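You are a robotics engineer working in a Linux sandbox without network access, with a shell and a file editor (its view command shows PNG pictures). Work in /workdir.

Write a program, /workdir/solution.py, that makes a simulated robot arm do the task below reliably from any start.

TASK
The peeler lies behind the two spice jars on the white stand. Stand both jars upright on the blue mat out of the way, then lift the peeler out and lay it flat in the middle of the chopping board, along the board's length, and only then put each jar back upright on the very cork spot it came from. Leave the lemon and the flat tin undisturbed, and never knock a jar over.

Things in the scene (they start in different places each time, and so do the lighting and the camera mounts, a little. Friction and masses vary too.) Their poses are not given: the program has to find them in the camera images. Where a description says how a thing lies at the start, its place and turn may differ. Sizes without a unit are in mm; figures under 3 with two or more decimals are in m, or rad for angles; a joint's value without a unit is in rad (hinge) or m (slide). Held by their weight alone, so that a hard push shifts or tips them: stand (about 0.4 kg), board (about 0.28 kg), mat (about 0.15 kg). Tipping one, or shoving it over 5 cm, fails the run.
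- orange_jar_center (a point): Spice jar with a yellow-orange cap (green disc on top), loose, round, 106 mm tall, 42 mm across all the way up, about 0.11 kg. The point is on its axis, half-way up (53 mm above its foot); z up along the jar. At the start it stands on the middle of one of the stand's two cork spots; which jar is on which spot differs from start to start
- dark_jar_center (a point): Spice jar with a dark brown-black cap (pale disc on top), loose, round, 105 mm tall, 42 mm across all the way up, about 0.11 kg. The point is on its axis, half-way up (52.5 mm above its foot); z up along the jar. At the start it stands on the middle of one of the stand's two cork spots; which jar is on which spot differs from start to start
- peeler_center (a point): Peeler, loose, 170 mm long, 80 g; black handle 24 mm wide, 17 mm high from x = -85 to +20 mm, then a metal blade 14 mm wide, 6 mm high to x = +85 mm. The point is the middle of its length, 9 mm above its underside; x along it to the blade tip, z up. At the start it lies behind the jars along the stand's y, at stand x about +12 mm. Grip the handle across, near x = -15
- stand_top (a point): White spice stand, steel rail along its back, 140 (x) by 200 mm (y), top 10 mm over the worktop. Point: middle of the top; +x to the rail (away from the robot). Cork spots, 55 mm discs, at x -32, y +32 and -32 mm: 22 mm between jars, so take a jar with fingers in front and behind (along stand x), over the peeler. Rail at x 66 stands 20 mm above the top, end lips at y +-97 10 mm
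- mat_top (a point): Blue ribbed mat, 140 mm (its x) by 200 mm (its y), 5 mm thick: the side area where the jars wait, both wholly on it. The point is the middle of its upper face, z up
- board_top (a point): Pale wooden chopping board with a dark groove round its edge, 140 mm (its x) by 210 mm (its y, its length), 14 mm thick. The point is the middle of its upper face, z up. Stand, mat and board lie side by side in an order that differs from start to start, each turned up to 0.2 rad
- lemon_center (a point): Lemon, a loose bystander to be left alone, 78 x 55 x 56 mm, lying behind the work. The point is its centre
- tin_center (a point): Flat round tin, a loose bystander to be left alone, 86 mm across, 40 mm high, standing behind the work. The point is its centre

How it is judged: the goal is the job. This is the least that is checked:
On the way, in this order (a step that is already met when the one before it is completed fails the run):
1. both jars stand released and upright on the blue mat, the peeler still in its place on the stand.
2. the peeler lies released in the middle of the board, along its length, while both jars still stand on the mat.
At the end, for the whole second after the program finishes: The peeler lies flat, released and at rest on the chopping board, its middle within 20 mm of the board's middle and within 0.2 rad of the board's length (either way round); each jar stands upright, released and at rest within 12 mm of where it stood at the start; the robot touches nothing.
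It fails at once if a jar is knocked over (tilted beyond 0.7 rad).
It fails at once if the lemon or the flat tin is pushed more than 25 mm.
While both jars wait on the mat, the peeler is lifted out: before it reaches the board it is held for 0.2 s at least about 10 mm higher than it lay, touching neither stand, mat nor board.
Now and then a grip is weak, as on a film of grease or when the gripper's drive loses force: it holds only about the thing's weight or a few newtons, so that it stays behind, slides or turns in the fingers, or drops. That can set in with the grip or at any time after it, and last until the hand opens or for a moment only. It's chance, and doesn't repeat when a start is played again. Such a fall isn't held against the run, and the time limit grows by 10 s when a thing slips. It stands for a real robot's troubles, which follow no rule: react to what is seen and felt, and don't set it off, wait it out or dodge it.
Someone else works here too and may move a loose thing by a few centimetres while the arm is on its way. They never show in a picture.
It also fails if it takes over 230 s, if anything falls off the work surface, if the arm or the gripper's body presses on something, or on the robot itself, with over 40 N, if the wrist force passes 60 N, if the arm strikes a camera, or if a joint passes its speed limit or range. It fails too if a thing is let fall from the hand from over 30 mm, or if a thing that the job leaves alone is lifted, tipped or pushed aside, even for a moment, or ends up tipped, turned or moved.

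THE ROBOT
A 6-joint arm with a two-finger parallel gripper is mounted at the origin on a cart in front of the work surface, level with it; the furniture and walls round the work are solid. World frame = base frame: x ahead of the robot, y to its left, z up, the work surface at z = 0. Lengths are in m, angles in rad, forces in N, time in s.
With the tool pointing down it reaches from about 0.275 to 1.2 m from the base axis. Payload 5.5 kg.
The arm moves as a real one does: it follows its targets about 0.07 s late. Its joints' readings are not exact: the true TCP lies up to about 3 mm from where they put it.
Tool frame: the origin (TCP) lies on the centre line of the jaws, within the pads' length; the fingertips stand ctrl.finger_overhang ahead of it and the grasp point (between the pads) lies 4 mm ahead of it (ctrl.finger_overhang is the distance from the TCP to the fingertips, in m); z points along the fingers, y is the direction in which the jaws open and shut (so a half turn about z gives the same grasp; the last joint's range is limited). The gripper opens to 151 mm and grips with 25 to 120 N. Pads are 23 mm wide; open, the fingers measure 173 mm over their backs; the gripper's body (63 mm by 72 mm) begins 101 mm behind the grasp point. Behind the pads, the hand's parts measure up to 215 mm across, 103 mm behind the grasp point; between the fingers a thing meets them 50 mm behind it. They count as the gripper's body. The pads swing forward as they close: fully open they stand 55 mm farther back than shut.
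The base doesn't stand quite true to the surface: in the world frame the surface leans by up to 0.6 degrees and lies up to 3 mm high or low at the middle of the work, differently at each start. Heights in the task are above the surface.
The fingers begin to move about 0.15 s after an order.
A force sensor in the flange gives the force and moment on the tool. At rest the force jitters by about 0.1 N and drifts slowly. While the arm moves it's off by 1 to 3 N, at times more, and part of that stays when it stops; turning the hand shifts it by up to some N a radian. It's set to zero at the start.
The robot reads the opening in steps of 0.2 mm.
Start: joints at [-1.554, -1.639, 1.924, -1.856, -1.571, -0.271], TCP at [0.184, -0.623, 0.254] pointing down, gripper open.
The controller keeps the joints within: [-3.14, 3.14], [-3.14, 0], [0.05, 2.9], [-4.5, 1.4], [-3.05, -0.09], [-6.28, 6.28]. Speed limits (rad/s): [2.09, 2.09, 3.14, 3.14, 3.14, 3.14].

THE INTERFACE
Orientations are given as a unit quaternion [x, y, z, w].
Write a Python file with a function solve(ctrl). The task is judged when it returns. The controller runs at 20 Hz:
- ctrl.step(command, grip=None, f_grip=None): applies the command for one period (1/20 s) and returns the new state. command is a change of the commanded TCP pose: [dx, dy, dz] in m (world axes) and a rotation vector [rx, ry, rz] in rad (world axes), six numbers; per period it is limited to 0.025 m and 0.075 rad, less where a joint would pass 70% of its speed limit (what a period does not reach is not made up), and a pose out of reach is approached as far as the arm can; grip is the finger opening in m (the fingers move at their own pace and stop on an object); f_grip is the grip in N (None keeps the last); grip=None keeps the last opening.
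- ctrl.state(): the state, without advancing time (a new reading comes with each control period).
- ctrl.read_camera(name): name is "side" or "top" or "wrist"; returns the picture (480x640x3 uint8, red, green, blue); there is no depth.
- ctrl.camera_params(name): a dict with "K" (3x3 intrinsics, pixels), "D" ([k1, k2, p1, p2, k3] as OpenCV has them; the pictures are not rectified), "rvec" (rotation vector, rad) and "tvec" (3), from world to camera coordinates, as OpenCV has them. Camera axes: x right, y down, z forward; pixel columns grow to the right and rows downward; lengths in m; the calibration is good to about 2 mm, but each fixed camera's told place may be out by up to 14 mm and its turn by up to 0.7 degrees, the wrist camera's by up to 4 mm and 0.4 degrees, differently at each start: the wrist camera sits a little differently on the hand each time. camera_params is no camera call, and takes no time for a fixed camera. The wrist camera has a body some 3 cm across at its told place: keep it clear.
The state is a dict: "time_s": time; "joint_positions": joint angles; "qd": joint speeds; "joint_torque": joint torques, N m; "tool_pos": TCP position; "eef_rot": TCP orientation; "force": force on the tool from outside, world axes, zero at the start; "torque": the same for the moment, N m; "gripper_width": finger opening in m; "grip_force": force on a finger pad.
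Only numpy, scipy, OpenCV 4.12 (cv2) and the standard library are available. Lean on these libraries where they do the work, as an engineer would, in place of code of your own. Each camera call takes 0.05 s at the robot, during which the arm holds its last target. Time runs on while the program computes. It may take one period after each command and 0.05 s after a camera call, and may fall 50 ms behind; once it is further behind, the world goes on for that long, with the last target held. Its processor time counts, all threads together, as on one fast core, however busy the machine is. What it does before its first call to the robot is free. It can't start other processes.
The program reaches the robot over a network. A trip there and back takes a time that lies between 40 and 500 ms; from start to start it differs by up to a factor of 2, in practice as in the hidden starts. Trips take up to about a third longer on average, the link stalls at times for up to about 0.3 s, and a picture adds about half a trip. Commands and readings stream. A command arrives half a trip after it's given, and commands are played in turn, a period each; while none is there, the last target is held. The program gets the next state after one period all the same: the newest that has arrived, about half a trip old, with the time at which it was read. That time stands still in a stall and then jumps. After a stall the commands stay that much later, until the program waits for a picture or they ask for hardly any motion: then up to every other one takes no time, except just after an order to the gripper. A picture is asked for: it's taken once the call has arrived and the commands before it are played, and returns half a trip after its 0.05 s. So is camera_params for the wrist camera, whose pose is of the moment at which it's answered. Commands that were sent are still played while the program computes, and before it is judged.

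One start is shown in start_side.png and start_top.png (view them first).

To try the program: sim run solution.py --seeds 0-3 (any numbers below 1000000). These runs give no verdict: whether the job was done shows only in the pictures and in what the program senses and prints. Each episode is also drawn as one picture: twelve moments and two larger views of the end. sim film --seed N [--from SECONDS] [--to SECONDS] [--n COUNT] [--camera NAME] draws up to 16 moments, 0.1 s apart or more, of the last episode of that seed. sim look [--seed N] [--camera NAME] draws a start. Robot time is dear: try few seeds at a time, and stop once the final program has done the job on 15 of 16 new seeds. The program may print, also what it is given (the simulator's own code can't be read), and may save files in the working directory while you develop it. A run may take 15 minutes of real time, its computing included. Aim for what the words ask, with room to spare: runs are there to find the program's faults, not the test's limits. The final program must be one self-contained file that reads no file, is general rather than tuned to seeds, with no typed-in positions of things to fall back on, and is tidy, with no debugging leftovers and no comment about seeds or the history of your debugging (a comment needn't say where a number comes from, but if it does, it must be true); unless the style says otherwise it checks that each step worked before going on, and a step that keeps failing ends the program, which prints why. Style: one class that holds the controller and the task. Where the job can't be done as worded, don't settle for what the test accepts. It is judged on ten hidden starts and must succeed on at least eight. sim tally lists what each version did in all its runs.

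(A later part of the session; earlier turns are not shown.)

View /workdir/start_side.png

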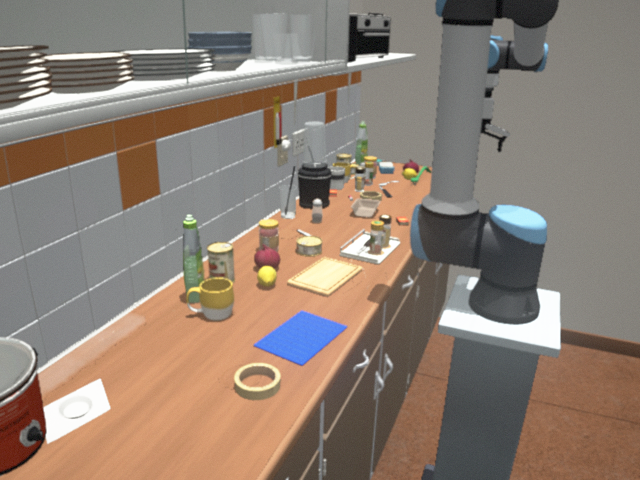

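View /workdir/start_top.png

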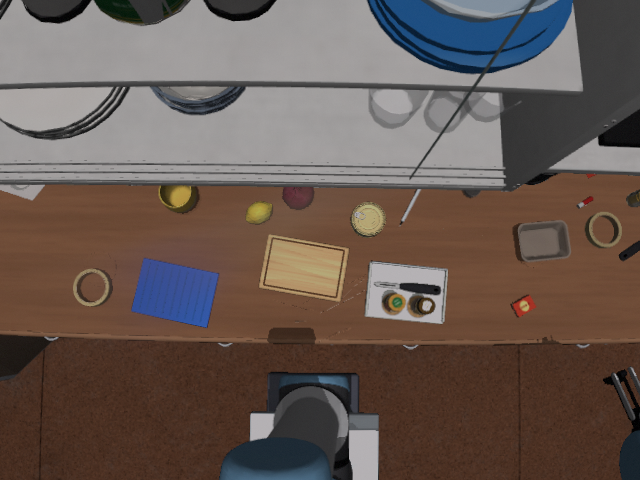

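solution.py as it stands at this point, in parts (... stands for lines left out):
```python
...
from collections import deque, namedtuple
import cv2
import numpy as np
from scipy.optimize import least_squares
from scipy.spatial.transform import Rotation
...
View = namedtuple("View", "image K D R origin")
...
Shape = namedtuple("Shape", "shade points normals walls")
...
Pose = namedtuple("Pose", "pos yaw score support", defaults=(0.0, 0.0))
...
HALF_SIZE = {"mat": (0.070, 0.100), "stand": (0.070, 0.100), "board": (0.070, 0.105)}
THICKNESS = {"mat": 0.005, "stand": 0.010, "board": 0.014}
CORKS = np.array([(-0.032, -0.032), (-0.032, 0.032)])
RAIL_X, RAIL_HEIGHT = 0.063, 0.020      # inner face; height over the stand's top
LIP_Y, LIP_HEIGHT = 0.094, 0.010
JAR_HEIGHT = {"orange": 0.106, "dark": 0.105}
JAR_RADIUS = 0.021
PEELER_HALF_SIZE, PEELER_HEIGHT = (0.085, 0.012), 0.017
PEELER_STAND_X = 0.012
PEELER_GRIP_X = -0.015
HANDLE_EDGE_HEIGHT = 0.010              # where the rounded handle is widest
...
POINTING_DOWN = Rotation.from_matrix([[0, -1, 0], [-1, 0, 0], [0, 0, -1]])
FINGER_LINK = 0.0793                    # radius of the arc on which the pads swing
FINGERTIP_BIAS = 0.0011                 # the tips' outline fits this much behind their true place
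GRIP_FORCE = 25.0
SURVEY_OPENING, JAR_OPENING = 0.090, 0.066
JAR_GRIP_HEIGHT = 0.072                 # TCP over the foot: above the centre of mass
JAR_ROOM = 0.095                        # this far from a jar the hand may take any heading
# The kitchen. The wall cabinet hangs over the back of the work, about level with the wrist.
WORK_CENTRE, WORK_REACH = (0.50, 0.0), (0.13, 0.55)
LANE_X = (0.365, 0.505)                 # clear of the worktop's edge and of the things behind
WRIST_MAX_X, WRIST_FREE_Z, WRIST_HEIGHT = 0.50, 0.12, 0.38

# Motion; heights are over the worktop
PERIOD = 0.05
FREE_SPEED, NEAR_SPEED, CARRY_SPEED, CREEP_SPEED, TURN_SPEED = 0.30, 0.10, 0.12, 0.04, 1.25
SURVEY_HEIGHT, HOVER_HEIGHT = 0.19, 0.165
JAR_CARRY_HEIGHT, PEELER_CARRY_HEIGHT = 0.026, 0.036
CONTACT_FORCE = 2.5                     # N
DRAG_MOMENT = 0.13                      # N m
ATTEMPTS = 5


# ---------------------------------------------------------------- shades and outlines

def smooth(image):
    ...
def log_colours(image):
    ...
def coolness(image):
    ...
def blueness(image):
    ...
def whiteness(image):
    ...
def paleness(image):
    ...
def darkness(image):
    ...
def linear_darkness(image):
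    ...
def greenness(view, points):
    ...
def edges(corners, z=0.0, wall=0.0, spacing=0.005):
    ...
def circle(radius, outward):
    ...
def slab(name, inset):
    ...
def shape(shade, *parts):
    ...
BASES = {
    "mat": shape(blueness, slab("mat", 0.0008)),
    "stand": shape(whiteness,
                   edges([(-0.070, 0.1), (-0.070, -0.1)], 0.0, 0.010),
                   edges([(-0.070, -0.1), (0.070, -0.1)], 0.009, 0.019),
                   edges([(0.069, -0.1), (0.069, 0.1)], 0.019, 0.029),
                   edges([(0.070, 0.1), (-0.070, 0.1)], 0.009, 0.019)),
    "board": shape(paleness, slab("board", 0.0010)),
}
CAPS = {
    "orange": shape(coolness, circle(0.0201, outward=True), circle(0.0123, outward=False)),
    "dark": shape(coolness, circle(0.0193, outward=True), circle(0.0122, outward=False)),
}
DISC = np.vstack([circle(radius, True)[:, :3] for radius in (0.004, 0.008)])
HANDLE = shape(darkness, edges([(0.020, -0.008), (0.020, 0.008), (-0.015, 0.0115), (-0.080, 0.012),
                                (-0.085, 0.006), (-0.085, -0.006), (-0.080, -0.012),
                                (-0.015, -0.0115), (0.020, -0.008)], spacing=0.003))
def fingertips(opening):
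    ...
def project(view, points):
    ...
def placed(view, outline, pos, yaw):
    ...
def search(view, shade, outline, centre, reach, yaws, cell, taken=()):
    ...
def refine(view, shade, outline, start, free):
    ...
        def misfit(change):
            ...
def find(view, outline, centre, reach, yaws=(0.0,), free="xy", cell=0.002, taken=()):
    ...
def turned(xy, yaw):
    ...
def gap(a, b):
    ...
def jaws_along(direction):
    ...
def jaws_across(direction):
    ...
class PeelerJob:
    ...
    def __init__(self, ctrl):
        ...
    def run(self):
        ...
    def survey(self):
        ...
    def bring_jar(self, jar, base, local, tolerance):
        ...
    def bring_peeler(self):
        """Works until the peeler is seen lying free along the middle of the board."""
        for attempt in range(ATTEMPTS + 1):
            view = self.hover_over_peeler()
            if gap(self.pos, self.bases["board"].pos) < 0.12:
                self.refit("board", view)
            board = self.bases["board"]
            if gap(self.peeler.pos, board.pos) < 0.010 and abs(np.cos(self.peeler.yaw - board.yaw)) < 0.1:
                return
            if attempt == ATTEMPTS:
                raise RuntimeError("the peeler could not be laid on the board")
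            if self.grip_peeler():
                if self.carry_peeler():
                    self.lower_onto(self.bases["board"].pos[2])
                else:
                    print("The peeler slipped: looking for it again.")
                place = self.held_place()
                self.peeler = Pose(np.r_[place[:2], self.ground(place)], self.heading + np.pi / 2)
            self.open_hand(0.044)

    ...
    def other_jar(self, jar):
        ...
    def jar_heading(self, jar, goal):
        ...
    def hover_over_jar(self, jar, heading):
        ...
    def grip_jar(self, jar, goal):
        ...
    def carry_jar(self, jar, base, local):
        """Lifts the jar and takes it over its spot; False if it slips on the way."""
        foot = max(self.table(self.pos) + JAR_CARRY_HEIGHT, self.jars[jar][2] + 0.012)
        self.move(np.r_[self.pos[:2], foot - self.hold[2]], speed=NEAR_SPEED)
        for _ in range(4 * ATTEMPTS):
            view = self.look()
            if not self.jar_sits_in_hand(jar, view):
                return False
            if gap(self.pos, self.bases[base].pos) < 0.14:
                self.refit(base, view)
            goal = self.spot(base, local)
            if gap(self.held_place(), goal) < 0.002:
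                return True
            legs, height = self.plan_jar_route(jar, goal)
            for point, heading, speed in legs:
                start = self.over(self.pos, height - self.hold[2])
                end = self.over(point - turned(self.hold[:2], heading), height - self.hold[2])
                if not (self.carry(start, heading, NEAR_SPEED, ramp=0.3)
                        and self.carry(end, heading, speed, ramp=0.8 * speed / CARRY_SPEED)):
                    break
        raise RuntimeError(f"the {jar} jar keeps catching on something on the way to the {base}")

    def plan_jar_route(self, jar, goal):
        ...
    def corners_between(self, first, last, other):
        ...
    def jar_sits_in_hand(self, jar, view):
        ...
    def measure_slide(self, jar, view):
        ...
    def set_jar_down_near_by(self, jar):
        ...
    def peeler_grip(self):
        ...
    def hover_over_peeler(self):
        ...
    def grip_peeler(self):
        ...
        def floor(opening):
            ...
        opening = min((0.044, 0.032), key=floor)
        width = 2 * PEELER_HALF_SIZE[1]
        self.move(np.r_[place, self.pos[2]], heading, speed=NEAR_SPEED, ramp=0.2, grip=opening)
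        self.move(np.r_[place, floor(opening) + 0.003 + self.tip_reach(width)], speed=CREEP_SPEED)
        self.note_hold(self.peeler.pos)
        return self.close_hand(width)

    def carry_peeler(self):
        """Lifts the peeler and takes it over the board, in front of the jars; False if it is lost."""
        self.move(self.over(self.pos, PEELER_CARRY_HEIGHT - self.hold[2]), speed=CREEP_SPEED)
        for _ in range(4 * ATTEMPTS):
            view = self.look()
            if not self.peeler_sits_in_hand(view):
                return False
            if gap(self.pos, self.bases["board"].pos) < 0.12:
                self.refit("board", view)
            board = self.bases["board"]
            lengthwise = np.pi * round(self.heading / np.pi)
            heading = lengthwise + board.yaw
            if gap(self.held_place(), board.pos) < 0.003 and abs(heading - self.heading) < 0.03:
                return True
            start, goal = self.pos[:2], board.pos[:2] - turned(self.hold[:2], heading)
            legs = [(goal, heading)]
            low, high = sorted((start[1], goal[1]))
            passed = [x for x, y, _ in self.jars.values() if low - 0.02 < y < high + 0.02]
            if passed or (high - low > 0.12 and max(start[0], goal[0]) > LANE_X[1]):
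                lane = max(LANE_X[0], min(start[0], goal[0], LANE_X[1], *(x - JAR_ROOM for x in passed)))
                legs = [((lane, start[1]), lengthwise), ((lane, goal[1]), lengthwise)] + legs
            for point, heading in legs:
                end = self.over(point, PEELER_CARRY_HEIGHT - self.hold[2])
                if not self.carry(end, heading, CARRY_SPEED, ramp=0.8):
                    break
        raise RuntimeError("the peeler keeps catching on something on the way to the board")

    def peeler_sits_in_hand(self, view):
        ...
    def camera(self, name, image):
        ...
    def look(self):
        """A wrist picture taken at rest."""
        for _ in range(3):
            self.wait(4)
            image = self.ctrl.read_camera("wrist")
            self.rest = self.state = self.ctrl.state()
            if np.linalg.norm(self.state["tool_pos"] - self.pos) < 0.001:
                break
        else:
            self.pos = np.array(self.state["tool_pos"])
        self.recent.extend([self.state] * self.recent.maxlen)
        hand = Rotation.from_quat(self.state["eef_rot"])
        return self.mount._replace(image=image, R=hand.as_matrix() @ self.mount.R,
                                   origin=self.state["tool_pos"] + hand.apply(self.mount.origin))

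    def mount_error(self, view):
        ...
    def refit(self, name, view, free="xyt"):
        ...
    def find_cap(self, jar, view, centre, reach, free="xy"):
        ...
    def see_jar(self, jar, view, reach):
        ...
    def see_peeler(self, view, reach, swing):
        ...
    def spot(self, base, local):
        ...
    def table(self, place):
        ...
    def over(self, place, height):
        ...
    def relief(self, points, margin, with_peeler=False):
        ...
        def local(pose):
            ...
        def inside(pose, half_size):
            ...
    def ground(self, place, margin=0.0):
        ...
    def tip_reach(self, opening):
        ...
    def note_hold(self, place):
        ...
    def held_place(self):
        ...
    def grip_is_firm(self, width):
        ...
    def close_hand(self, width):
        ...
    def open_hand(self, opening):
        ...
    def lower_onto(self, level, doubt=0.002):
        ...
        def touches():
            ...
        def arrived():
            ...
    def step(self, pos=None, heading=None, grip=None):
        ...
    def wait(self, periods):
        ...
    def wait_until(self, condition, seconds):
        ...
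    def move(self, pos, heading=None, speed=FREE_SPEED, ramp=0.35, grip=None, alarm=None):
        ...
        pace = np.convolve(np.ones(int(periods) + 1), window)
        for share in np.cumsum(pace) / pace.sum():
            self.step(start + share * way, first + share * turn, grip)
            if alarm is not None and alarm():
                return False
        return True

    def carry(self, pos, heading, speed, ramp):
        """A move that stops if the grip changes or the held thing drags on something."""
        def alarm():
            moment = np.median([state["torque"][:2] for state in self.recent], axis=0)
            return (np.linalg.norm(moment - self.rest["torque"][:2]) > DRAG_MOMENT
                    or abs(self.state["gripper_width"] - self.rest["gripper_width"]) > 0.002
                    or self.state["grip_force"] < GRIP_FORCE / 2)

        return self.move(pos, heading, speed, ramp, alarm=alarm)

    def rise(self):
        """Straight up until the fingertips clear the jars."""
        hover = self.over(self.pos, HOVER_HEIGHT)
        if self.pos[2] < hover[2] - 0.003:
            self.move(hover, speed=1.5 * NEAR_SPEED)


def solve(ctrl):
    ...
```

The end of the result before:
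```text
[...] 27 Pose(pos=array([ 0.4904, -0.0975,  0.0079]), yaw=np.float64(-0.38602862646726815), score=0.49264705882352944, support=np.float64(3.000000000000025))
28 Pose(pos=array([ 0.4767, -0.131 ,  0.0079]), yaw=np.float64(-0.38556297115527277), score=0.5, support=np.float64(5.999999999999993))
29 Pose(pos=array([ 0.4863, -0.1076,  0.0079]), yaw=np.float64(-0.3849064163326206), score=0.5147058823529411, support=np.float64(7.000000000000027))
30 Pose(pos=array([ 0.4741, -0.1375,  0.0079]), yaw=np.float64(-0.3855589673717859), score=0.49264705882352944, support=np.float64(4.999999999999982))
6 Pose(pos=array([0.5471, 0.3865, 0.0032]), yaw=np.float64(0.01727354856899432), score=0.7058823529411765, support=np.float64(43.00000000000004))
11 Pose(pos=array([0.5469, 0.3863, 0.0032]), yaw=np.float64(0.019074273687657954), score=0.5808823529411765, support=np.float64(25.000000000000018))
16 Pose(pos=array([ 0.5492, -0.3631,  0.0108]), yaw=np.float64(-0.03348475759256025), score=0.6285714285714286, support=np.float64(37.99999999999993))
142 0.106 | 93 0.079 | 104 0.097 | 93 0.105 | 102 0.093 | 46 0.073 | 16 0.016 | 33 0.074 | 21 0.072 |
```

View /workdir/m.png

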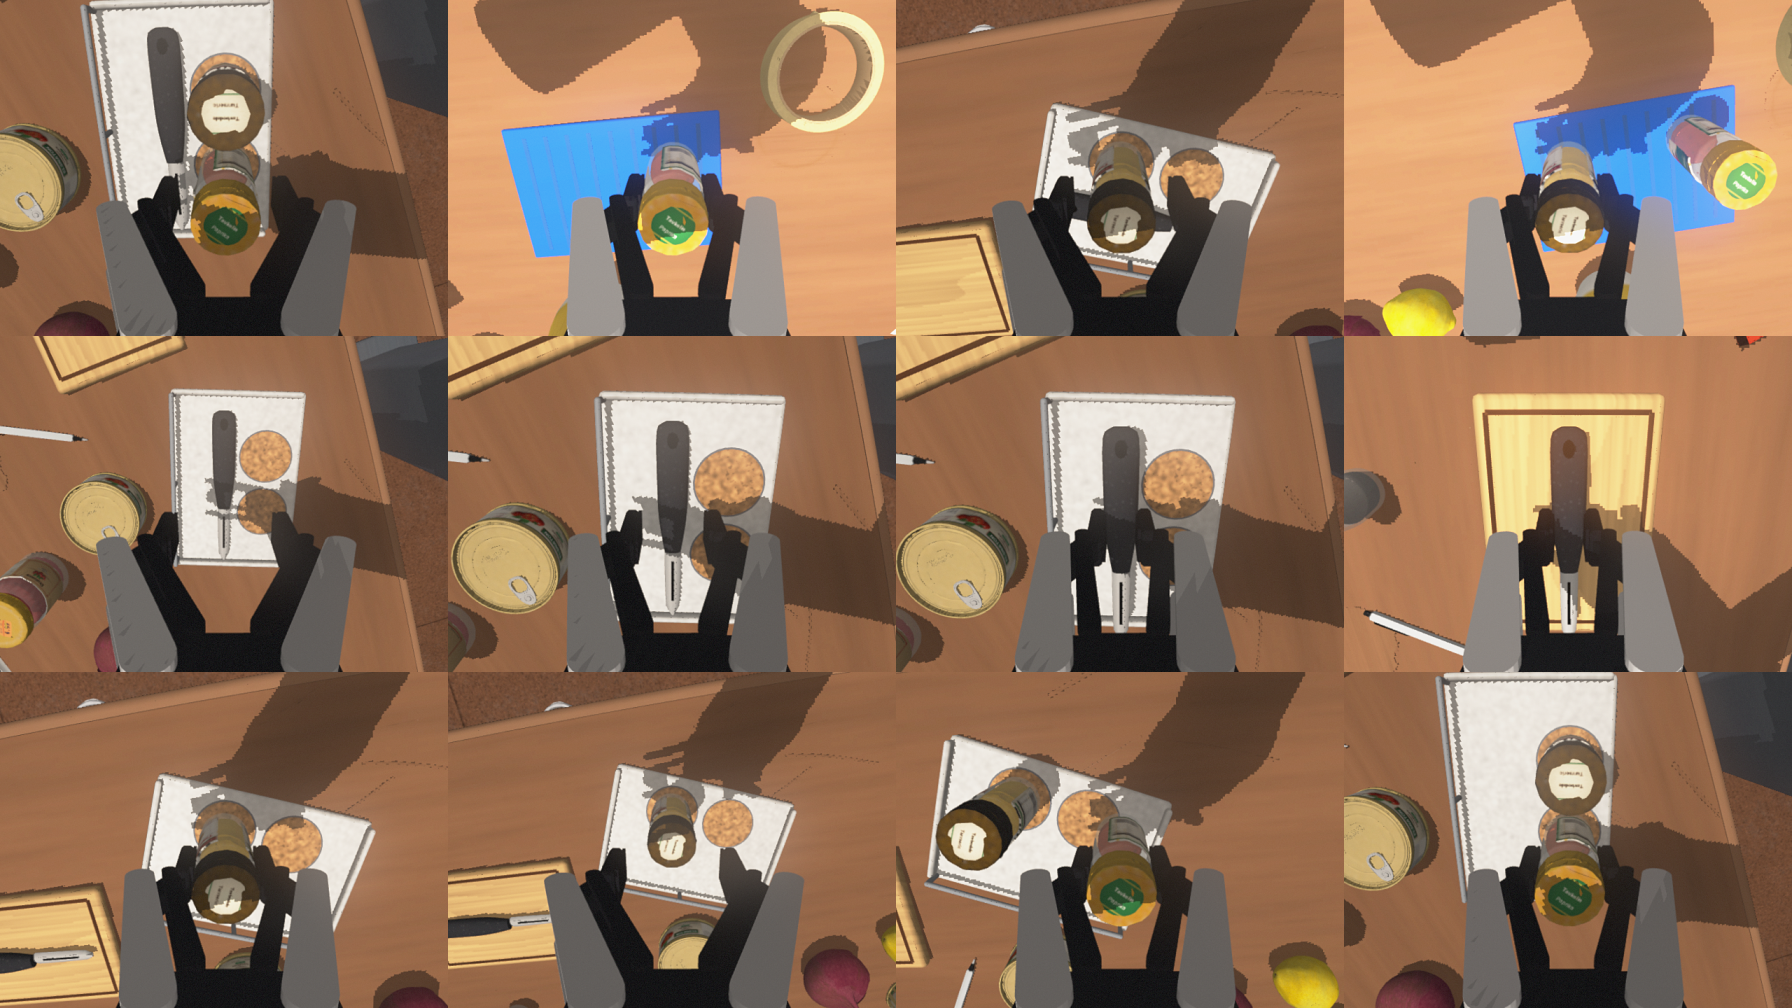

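```bash
cd /workdir; sed -i 's/= 0.30, 0.10, 0.12, 0.04, 1.25/= 0.30, 0.10, 0.09, 0.04, 1.25/; s/DRAG_MOMENT = 0.13 /DRAG_MOMENT = 0.11 /; s/ramp=0.8 \* speed \/ CARRY_SPEED/ramp=speed \/ CARRY_SPEED/; s/CARRY_SPEED, ramp=0.8)/CARRY_SPEED, ramp=1.0)/' solution.py; rm d/r_*; cat solution.py devtail.py > dev.py; sim run dev.py --seeds 2-7
```

```text
seed 2: ran (117.99 s, 2.16 s of it while the program computed)
  peaks (forces smoothed over 0.04 s; joint_speed as a share of its limit): {'wrist_N': 11.95, 'joint_speed': 0.39}; upsets: ['mat was moved 19 mm at 2.7 s']
  printed:
    d/r_65834 order ['mat', 'board', 'stand'] alarms 1 looks 30
    jar err mm [0.3, 0.9] peeler 0.4 -0.003
seed 3: ran (97.44 s, 2.11 s of it while the program computed)
  peaks (forces smoothed over 0.04 s; joint_speed as a share of its limit): {'wrist_N': 12.87, 'joint_speed': 0.48}; upsets: ['mat was moved 25 mm at 4.9 s']
  printed:
    d/r_05004 order ['board', 'stand', 'mat'] alarms 0 looks 29
    jar err mm [1.1, 1.2] peeler 0.5 -0.005
seed 4: ran (132.02 s, 2.35 s of it while the program computed)
  peaks (forces smoothed over 0.04 s; joint_speed as a share of its limit): {'wrist_N': 7.77, 'joint_speed': 0.39}
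  printed:
    d/r_09004 order ['mat', 'board', 'stand'] alarms 5 looks 33
    jar err mm [1.5, 0.5] peeler 0.8 0.002
seed 5: ran (105.54 s, 2.17 s of it while the program computed)
  peaks (forces smoothed over 0.04 s; joint_speed as a share of its limit): {'wrist_N': 12.31, 'joint_speed': 0.48}
  printed:
    d/r_82779 order ['stand', 'mat', 'board'] alarms 6 looks 35
    jar err mm [0.7, 2.2] peeler 0.5 -0.006
seed 6: ran (116.82 s, 2.35 s of it while the program computed)
  peaks (forces smoothed over 0.04 s; joint_speed as a share of its limit): {'wrist_N': 12.3, 'joint_speed': 0.58}
  printed:
    d/r_65817 order ['stand', 'mat', 'board'] alarms 3 looks 32
    jar err mm [3.1, 1.5] peeler 0.9 0.001
seed 7: ran (117.75 s, 2.23 s of it while the program computed)
  peaks (forces smoothed over 0.04 s; joint_speed as a share of its limit): {'wrist_N': 9.76, 'joint_speed': 0.5}
  printed:
    d/r_96732 order ['stand', 'board', 'mat'] alarms 2 looks 31
    jar err mm [1.9, 1.7] peeler 0.8 -0.006
seed 2 drawn, picture: /workdir/pics/film_14_2.png
seed 3 drawn, picture: /workdir/pics/film_14_3.png
seed 4 drawn, picture: /workdir/pics/film_14_4.png
seed 5 drawn, picture: /workdir/pics/film_14_5.png
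seed 6 drawn, picture: /workdir/pics/film_14_6.png
seed 7 drawn, picture: /workdir/pics/film_14_7.png
6 run
```

```bash
cd /workdir; grep -hE " carry \[|plan_|lower_onto" d/r_82779.txt d/r_09004.txt | cut -c1-250
cat > plot.py <<'E'
import pickle,sys,numpy as np,cv2
V,L=pickle.load(open(f'd/r_{sys.argv[1]}.pkl','rb'));t0,t1=float(sys.argv[2]),float(sys.argv[3])
L=[l for l in L if t0<=l[3]['time_s']<=t1]
T=np.array([l[3]['time_s'] for l in L]);X=(T-t0)/(t1-t0)*1800
F=np.array([np.r_[s['torque'][:2]*10,s['force'][2],s['tool_pos'][:2],s['gripper_width']*500,s['grip_force']/10,h] for _,p,h,s in L]);F[1:,3:5]=np.diff(F[:,3:5],axis=0)/np.maximum(np.diff(T),1e-3)[:,None]*10;F[0,3:5]=0;F[:,[0,1,2,5]]-=np.median(F[:,[0,1,2,5]],0)
im=np.full((1050,1800,3),255,'u1')
for i,n in enumerate('10mx 10my fz 10vx 10vy w/2mm grip/10 heading'.split()):
    y0=90+i*125;cv2.line(im,(0,y0),(1800,y0),(200,200,200));[cv2.line(im,(0,y0+d),(1800,y0+d),(230,230,230)) for d in(-30,30)];cv2.putText(im,n,(0,y0-5),0,.6,(0,0,0))
    cv2.polylines(im,[np.c_[X,y0-30*F[:,i]].astype('i4')],False,(200,0,0))
k=0
for i in range(1,len(L)):
    if L[i][0]!=L[i-1][0]: k+=1;cv2.line(im,(int(X[i]),0),(int(X[i]),1050),(150,150,255));cv2.putText(im,f'{L[i][0]} {T[i]:.1f}',(int(X[i]),12+k%3*14),0,.45,(0,0,0))
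cv2.imwrite('m.png',im)
E
python3 plot.py 82779 12 45
```

View /workdir/m.png

View /workdir/pics/film_14_6.png

```text
  14.2 v5 plan_jar_route ['dark'] ([(([ 0.41  , -0.1256]), (-0.09965719202769119), 0.04), (([ 0.405 , -0.0956]), (-1.4048749150779871), 0.09), (([0.4959, 0.1093]), (-1.9882543737389073), 0.09)], (0.026000000000000002)) 
  16.4 v5 carry [] False (([ 0.41  , -0.1259,  0.0938]), (-1.19))
  16.9 v6 plan_jar_route ['dark'] ([(([ 0.405 , -0.0956]), (-1.396230428494765), 0.09), (([0.4959, 0.1093]), (-1.9882051826487603), 0.09)], (0.026000000000000002)) 
  19.5 v6 carry [] False (([ 0.4047, -0.0956,  0.0942]), (-1.99))
  20.1 v7 plan_jar_route ['dark'] ([(([0.4959, 0.1093]), (-1.988032519261659), 0.09)], (0.026000000000000002)) 
  26.4 v8 lower_onto [] None ('below expected mm', (1.0), 'F', (5.5))
  34.3 v12 plan_jar_route ['orange'] ([(([ 0.395 , -0.0999]), (-1.5218412510062267), 0.09), (([0.4833, 0.0009]), (-2.2902509941225224), 0.09)], (0.026000000000000002)) 
  37.0 v12 carry [] False (([ 0.3949, -0.1008,  0.0942]), (-1.52))
  37.8 v13 plan_jar_route ['orange'] ([(([0.4833, 0.0009]), (-2.2856141274848034), 0.09)], (0.026000000000000002)) 
  38.7 v13 carry [] False (([ 0.3949, -0.1008,  0.0942]), (-2.29))
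  39.3 v14 plan_jar_route ['orange'] ([(([0.4833, 0.0009]), (-2.285438857405707), 0.09)], (0.026000000000000002)) 
  44.7 v15 lower_onto [] None ('below expected mm', (1.0), 'F', (2.9))
  68.1 v20 lower_onto [] None ('below expected mm', (-0.0), 'F', (4.4))
  76.8 v24 plan_jar_route ['orange'] ([(([ 0.3999, -0.2197]), (-1.9320885516219342), 0.09)], (0.026000000000000002)) 
  82.4 v25 lower_onto [] None ('below expected mm', (-1.0), 'F', (3.1))
  90.4 v29 plan_jar_route ['dark'] ([(([ 0.4079, -0.1256]), (-1.9373919656885021), 0.09)], (0.026000000000000002)) 
  95.0 v30 plan_jar_route ['dark'] ([(([ 0.4051, -0.1557]), (-0.08737674900515024), 0.04)], 0.026) 
  96.0 v30 carry [] False (([ 0.4075, -0.1255,  0.0939]), (-1.04))
  96.6 v31 plan_jar_route ['dark'] ([(([ 0.4048, -0.1555]), (-0.08188697810568879), 0.04)], 0.026) 
  97.7 v31 carry [] False (([ 0.4075, -0.1255,  0.0939]), (-0.09))
  98.3 v32 plan_jar_route ['dark'] ([(([ 0.4048, -0.1555]), (-0.08188697810568879), 0.04)], 0.026) 
 101.8 v33 lower_onto [] None ('below expected mm', (-1.0), 'F', (10.9))
  13.9 v5 plan_jar_route ['orange'] ([(([0.5104, 0.3339]), (-0.1555122872180914), 0.04), (([0.505 , 0.2977]), (-1.719726579255524), 0.09), (([ 0.4897, -0.3023]), (-1.596275665766052), 0.09)], (0.026000000000000002)) 
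  16.2 v5 carry [] False (([0.5106, 0.3338, 0.0977]), (-1.45))
  16.9 v6 plan_jar_route ['orange'] ([(([0.505 , 0.2977]), (-1.7277923429342246), 0.09), (([ 0.4897, -0.3023]), (-1.596275665766052), 0.09)], (0.026000000000000002)) 
  30.4 v7 lower_onto [] None ('below expected mm', (1.0), 'F', (3.0))
  40.7 v11 plan_jar_route ['dark'] ([(([0.505 , 0.2873]), (-1.7170919847341943), 0.09), (([ 0.4896, -0.1927]), (-1.6027666438529469), 0.09)], (0.026000000000000002)) 
  42.1 v11 carry [] False (([0.5187, 0.3814, 0.0977]), (-1.72))
  42.9 v12 plan_jar_route ['dark'] ([(([0.505 , 0.2873]), (-1.7174267095737603), 0.09), (([ 0.4896, -0.1927]), (-1.6027666438529469), 0.09)], (0.026000000000000002)) 
  54.9 v13 lower_onto [] None ('below expected mm', (1.0), 'F', (4.3))
  76.2 v18 lower_onto [] None ('below expected mm', (-1.0), 'F', (4.7))
  85.5 v22 plan_jar_route ['dark'] ([(([0.385 , 0.0469]), (-1.160357295371088), 0.09), (([0.5227, 0.4241]), (-1.9209404130873056), 0.09)], (0.026000000000000002)) 
  98.7 v23 lower_onto [] None ('below expected mm', (-1.0), 'F', (2.7))
 108.9 v27 plan_jar_route ['orange'] ([(([0.385 , 0.0881]), (-1.3087359686493611), 0.09), (([0.5089, 0.3303]), (-2.043643098936183), 0.09)], (0.026000000000000002)) 
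 119.5 v27 carry [] False (([0.5086, 0.3297, 0.0977]), (-2.04))
 120.2 v28 plan_jar_route ['orange'] ([(([0.5128, 0.3608]), (-0.1564818340330394), 0.04)], 0.026) 
 121.5 v28 carry [] False (([0.5086, 0.3297, 0.0977]), (-0.8))
 122.3 v29 plan_jar_route ['orange'] ([(([0.5125, 0.3619]), (-0.16350202871959985), 0.04)], 0.026) 
 123.6 v29 carry [] False (([0.5098, 0.3392, 0.0977]), (-0.16))
 124.4 v30 plan_jar_route ['orange'] ([(([0.5125, 0.3621]), (-0.16307142426320853), 0.04)], 0.026) 
 127.9 v31 lower_onto [] None ('below expected mm', (-1.0), 'F', (11.0))
```

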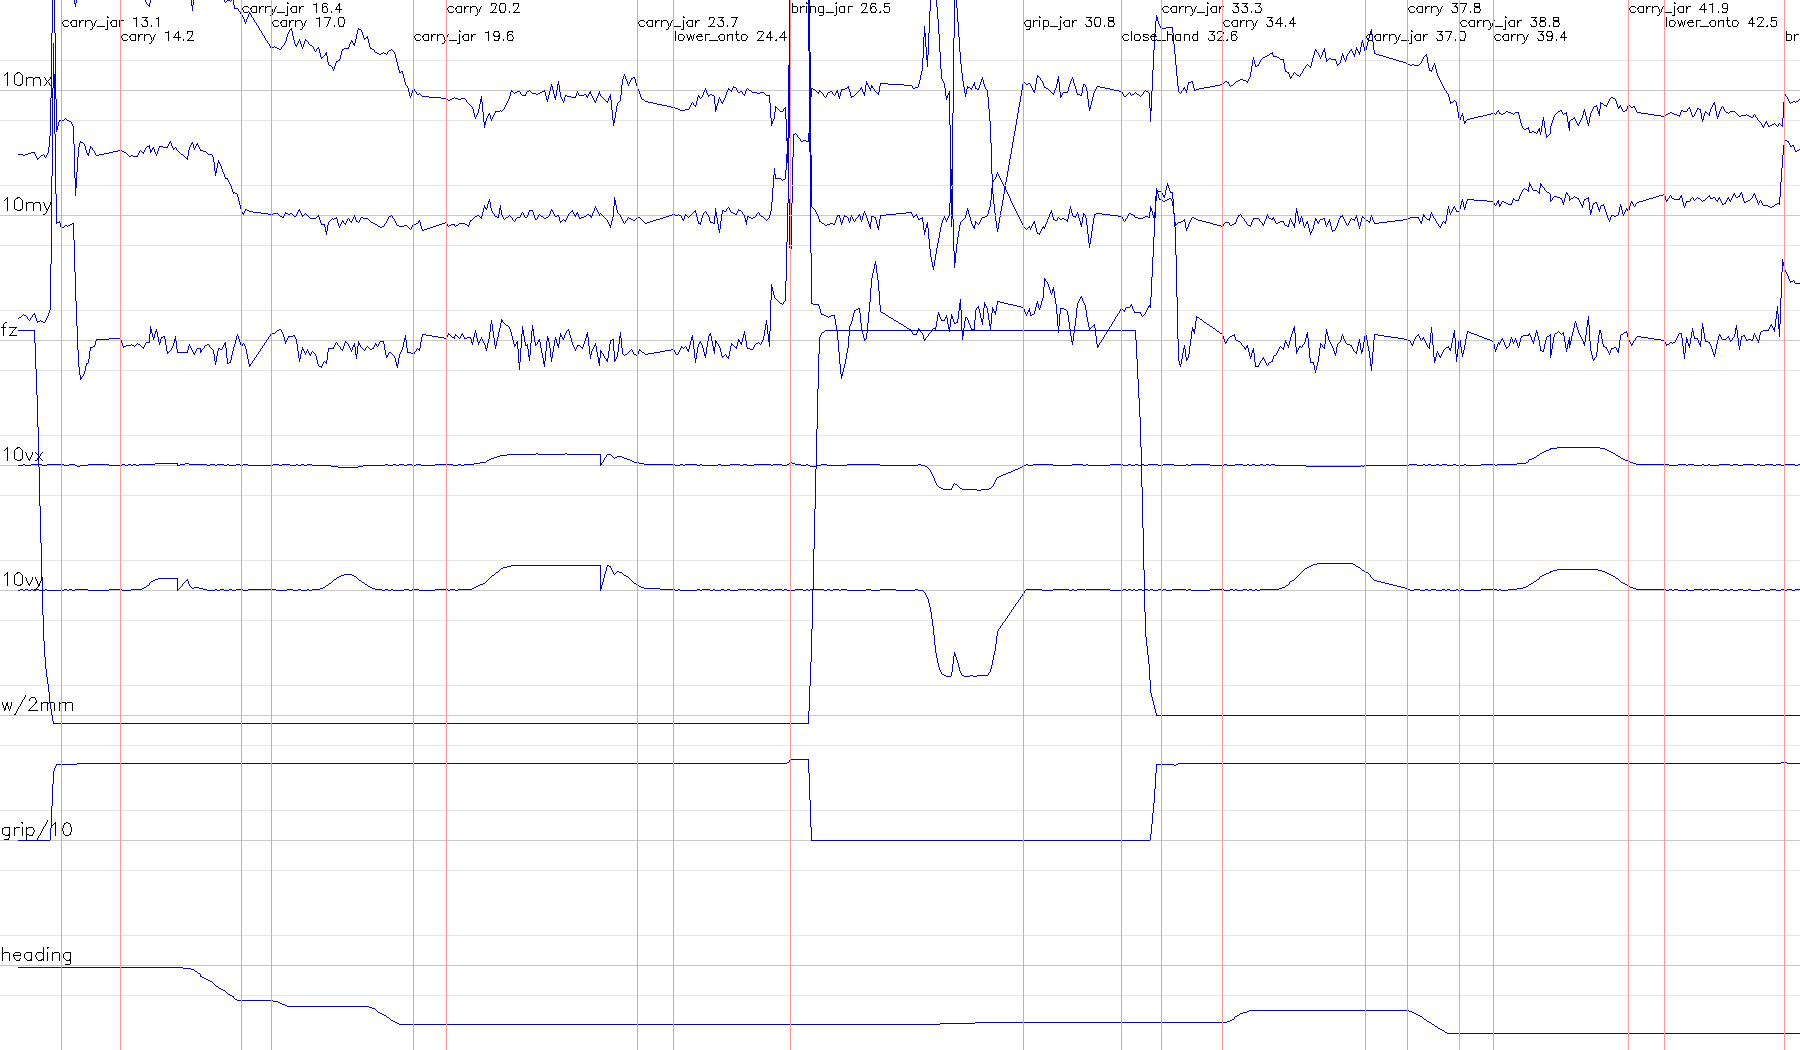

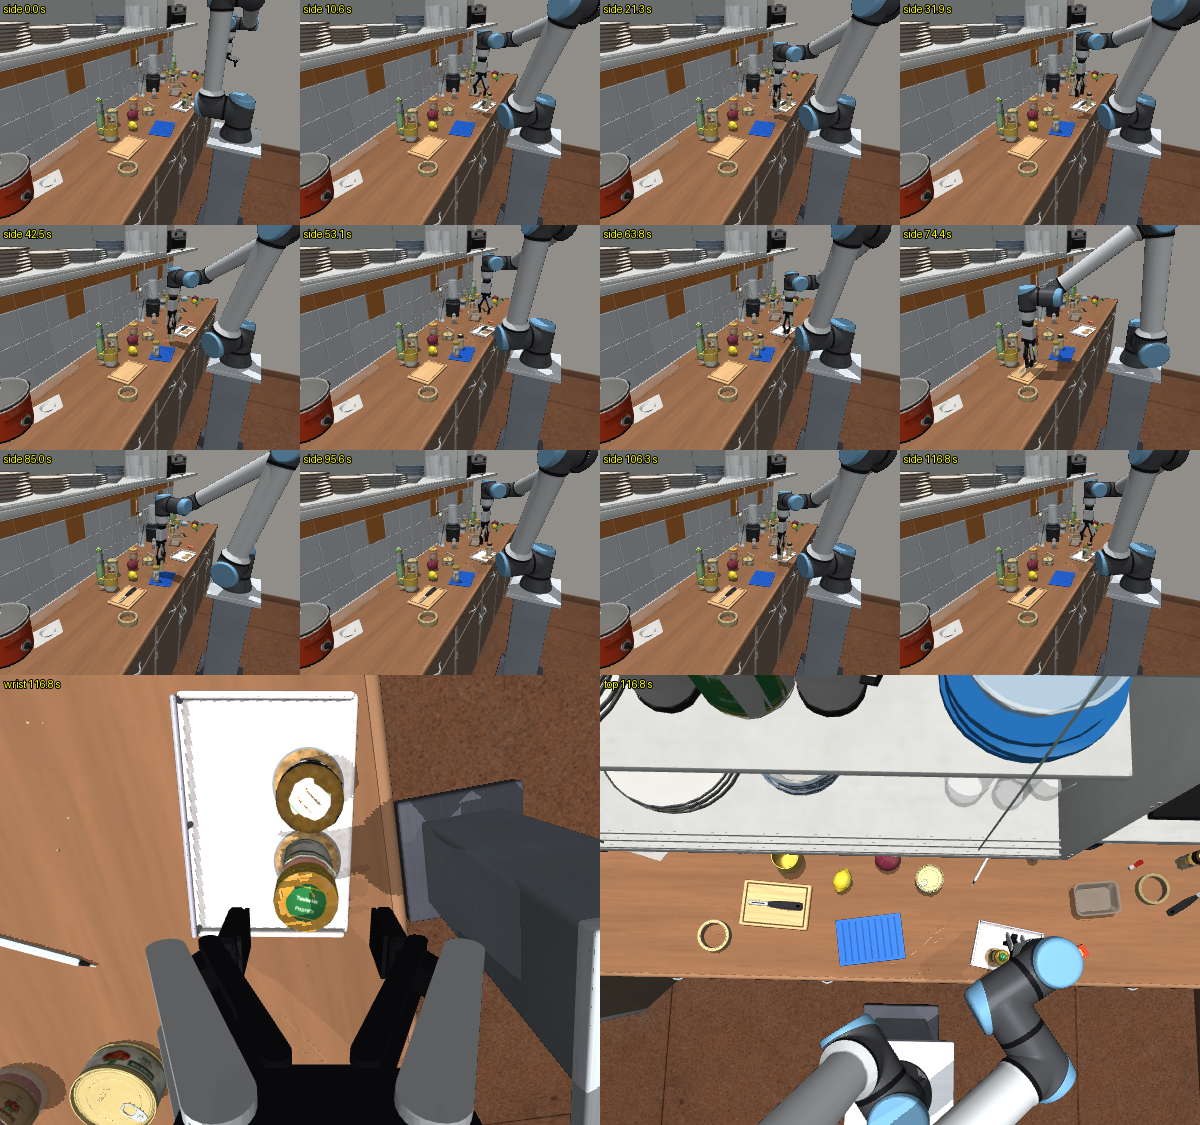

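```bash
cd /workdir; python3 - <<'E'
s=open('solution.py').read()
a=s.index('    def carry(self');b=s.index('    def rise(self')
s=s[:a]+'''    def carry(self, point, height, heading, speed):
        """Turns on the spot, then takes the held thing to `point` at this height.

        Stops and returns False if the grip changes or the thing drags on something.
        """
        def moment():
            return np.median([state["torque"][:2] for state in self.recent], axis=0)

        def grip_changed():
            return (abs(self.state["gripper_width"] - self.rest["gripper_width"]) > 0.002
                    or self.state["grip_force"] < GRIP_FORCE / 2)

        def alarm():
            return grip_changed() or np.linalg.norm(moment() - free_moment) > DRAG_MOMENT

        height -= self.hold[2]
        if not self.move(self.over(self.pos, height), heading, NEAR_SPEED, alarm=grip_changed):
            return False
        # Turning shifts the sensor's zero, so the free moment is read once the hand stands still.
        self.wait_until(lambda: all(self.is_at_target(state) for state in self.recent), 1.5)
        free_moment = moment()
        end = self.over(point - turned(self.hold[:2], heading), height)
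        return self.move(end, speed=speed, ramp=speed / CARRY_SPEED, alarm=alarm)

    def is_at_target(self, state):
        return (np.linalg.norm(state["tool_pos"] - self.pos) < 0.001
                and (Rotation.from_quat(state["eef_rot"]) * self.rot.inv()).magnitude() < 0.03)

'''+s[b:]
s=s.replace('''                start = self.over(self.pos, height - self.hold[2])
                end = self.over(point - turned(self.hold[:2], heading), height - self.hold[2])
                if not (self.carry(start, heading, NEAR_SPEED, ramp=0.3)
                        and self.carry(end, heading, speed, ramp=speed / CARRY_SPEED)):
''','''                if not self.carry(point, height, heading, speed):
''')
s=s.replace('''                end = self.over(point, PEELER_CARRY_HEIGHT - self.hold[2])
                if not self.carry(end, heading, CARRY_SPEED, ramp=1.0):
''','''                if not self.carry(point, PEELER_CARRY_HEIGHT, heading, CARRY_SPEED):
''')
s=s.replace('''start, goal = self.pos[:2], board.pos[:2] - turned(self.hold[:2], heading)''','''start, goal = self.held_place()[:2], board.pos[:2]''')
s=s.replace('''if np.linalg.norm(self.state["tool_pos"] - self.pos) < 0.001:
                break''','''if self.is_at_target(self.state):
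                break''')
open('solution.py','w').write(s)
E
cat > slip.py <<'E'

# ---- loosens the fingers during carries to exercise the recovery code
class Loose:
    def __init__(s,c): s.c=c;s.finger_overhang=c.finger_overhang;s.job=None;s.n=0;s.left=0;s.g=.15;s.done=set();s.key=None;s.dist=0
    def camera_params(s,n): return s.c.camera_params(n)
    def read_camera(s,n): return s.c.read_camera(n)
    def fake(s,st):
        if s.n>0: st=dict(st,grip_force=25.,gripper_width=min(st['gripper_width'],s.w))
        return st
    def state(s): return s.fake(s.c.state())
    def step(s,cmd,g,f):
        j=s.job
        if g is not None:
            s.g=g
            if g>.043: s.left=0;s.n=0
        if j and j.tag in('carry','carry_jar','carry_peeler') and j.k not in s.done:
            if s.key!=j.k: s.key=j.k;s.dist=0
            s.dist+=np.linalg.norm(cmd[:3])
            if s.dist>PLAN[j.k][0]:
                s.done.add(j.k);s.left=PLAN[j.k][1];s.w=j.state['gripper_width'];j.ev('LOOSE',j.pos,s.left)
        if s.left>0: s.left-=1;s.n=14;g=s.w+(.0026 if s.w>.03 else .0045) if s.left else s.g
        elif s.n: s.n-=1
        return s.fake(s.c.step(cmd,g,f))
_Dev=Dev
class Dev(_Dev):
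    k=-1
    def __init__(s,c):
        c=Loose(c);super().__init__(c);c.job=s
    def bring_jar(s,*a,**k): s.k+=1;return super().bring_jar(*a,**k)
    def bring_peeler(s): s.k+=1;return super().bring_peeler()
E
rm d/r_*; (cat solution.py devtail.py slip.py; echo 'PLAN=[(.15,9999),(.002,9999),(.15,9999),(.25,5),(.12,9999)]') > devslip.py; sim run devslip.py --seeds 2,4 ; grep -hE "LOOSE| carry \[|plan_|lower_onto|measure|sits.*False|see_.*False" d/r_*.txt | cut -c1-220
```

```text
seed 2: ran (39.77 s, 1.06 s of it while the program computed)
  peaks (forces smoothed over 0.04 s; joint_speed as a share of its limit): {'wrist_N': 5.01, 'joint_speed': 0.38}; upsets: ['mat was moved 19 mm at 2.7 s']
  printed:
    The orange jar slipped: setting it down to grip it again.
    Stopped the orange jar could not be brought to the mat
    d/r_48226 order ['mat', 'board', 'stand'] alarms 1 looks 18
    jar err mm [201.5, 2.0] peeler 316.9 -0.169
seed 4: ran (42.61 s, 1.21 s of it while the program computed)
  peaks (forces smoothed over 0.04 s; joint_speed as a share of its limit): {'wrist_N': 4.48, 'joint_speed': 0.38}
  printed:
    The orange jar slipped: setting it down to grip it again.
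    Stopped the orange jar could not be brought to the mat
    d/r_24320 order ['mat', 'board', 'stand'] alarms 1 looks 18
    jar err mm [196.5, 4.6] peeler 306.0 0.026
seed 2 drawn, picture: /workdir/pics/film_16_2.png
seed 4 drawn, picture: /workdir/pics/film_16_4.png
2 run
  13.9 v5 plan_jar_route ['orange'] ([(([0.5104, 0.334 ]), (-0.15625069534234637), 0.04), (([0.505 , 0.2978]), (-1.7194302382403748), 0.09), (([ 0.4897, -0.3022]), (-1.596283776360759), 0.09)], (0.026000000000000002)) 
  20.7 LOOSE [0.5029 0.2237 0.0981] 9999
  21.6 v5 carry [] False (([0.5012, 0.1565, 0.0984]), (-1.6))
  22.3 v6 jar_sits_in_hand ['orange'] False 
  23.0 v7 measure_slide ['orange'] True [ 0.0008 -0.0008 -0.0932]
  23.0 v7 lower_onto [] None ('below expected mm', (8.8), 'F', (0.0))
  28.3 v10 see_jar ['orange'] False [0.5014 0.1646 0.014 ]
  32.0 v12 see_jar ['orange'] False [0.5016 0.1645 0.014 ]
  35.7 v14 see_jar ['orange'] False [0.5015 0.1646 0.014 ]
  39.3 v16 see_jar ['orange'] False [0.5016 0.1646 0.014 ]
  13.2 v5 plan_jar_route ['orange'] ([(([0.4099, 0.1564]), (-0.05741066633399372), 0.04), (([ 0.4819, -0.4096]), (-1.4442848479879746), 0.09)], (0.026000000000000002)) 
  18.0 LOOSE [0.4229 0.0515 0.0955] 9999
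  18.9 v5 carry [] False (([ 0.432 , -0.0197,  0.0952]), (-1.44))
  19.6 v6 jar_sits_in_hand ['orange'] False 
  20.4 v7 measure_slide ['orange'] True [ 0.0012  0.0009 -0.0951]
  20.4 v7 lower_onto [] None ('below expected mm', (10.8), 'F', (0.0))
  25.7 v10 see_jar ['orange'] False [ 0.4286 -0.0126  0.0109]
  29.3 v12 see_jar ['orange'] False [ 0.4288 -0.012   0.0109]
  32.9 v14 see_jar ['orange'] False [ 0.4287 -0.0122  0.0109]
  36.5 v16 see_jar ['orange'] False [ 0.4286 -0.0124  0.0109]
```

```bash
cd /workdir; cat > show.py <<'E'
import pickle,sys,numpy as np,cv2
ims=[]
for a in sys.argv[1:]:
    n,idx=a.split(':');V,L=pickle.load(open(f'd/r_{n}.pkl','rb'))
    for i in idx.split(','):
        im=V[int(i)][1]['image'][...,::-1].copy();cv2.putText(im,f'{n} v{i} {V[int(i)][2]["time_s"]:.1f}',(5,20),0,.7,(255,255,255),2);ims.append(im)
while len(ims)%4: ims.append(0*ims[0])
cv2.imwrite('m2.png',cv2.resize(np.vstack([np.hstack(ims[i:i+4]) for i in range(0,len(ims),4)]),None,fx=.75,fy=.75,interpolation=cv2.INTER_AREA))
E
python3 show.py 48226:6,8,9,10 24320:6,8,9,10; python3 plot.py 24320 17 24; grep -E " v(6|7|8|9|10) " d/r_24320.txt | cut -c1-200
```

View /workdir/m2.png

View /workdir/m.png

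```text
  22.3 v6 find_cap ['orange'] None None
  22.3 v6 jar_sits_in_hand ['orange'] False 
  22.3 v6 carry_jar ['orange', 'mat'] False 
  23.0 v7 find_cap ['orange'] Pose(pos=([0.5002, 0.1557, 0.1115]), yaw=(0.0), score=0.825, support=(30.478180538433342)) [-0.001  -0.0008 -0.0209]
  23.0 v7 find_cap ['orange'] Pose(pos=([0.5004, 0.1557, 0.1112]), yaw=(0.0), score=0.8375, support=(30.650340038975926)) [-0.0008 -0.0008 -0.0132]
  23.0 v7 find_cap ['orange'] Pose(pos=([0.5004, 0.1557, 0.1112]), yaw=(0.0), score=0.8375, support=(31.47568313671931)) [-0.0009 -0.0008 -0.0052]
  23.0 v7 find_cap ['orange'] Pose(pos=([0.5003, 0.1557, 0.1114]), yaw=(0.0), score=0.825, support=(30.687456213828035)) [-0.001  -0.0008  0.003 ]
  23.0 v7 find_cap ['orange'] Pose(pos=([0.5004, 0.1557, 0.1111]), yaw=(0.0), score=0.8375, support=(31.639783913111483)) [-0.0008 -0.0008  0.0107]
  23.0 v7 find_cap ['orange'] Pose(pos=([0.5004, 0.1557, 0.1112]), yaw=(0.0), score=0.8375, support=(31.639783913111483)) [-0.0009 -0.0008  0.0188]
  23.0 v7 measure_slide ['orange'] True [ 0.0008 -0.0008 -0.0932]
  23.0 v7 lower_onto [] None ('below expected mm', (8.8), 'F', (0.0))
  23.0 v7 set_jar_down_near_by ['orange'] None 
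  25.3 v8 find_cap ['orange'] Pose(pos=([0.5016, 0.164 , 0.12  ]), yaw=(0.0), score=0.6125, support=(22.365997624927196)) [0.0012 0.0083 0.    ]
  25.3 v8 find_cap ['orange'] Pose(pos=([0.5016, 0.164 , 0.12  ]), yaw=(0.0), score=0.6375, support=(23.41651569385895)) [-0.  0.  0.]
  25.3 v8 see_jar ['orange'] True [0.5016 0.164  0.014 ]
  26.5 v9 find_cap ['orange'] Pose(pos=([0.5014, 0.1646, 0.12  ]), yaw=(0.0), score=0.6125, support=(22.156280757742866)) [-0.0002  0.0005  0.    ]
  26.5 v9 find_cap ['orange'] Pose(pos=([0.5014, 0.1646, 0.12  ]), yaw=(0.0), score=0.625, support=(22.175064110736724)) [0. 0. 0.]
  26.5 v9 see_jar ['orange'] True [0.5014 0.1646 0.014 ]
  28.3 v10 find_cap ['orange'] None None
  28.3 v10 see_jar ['orange'] False [0.5014 0.1646 0.014 ]
  28.3 v10 grip_jar ['orange'] False
```

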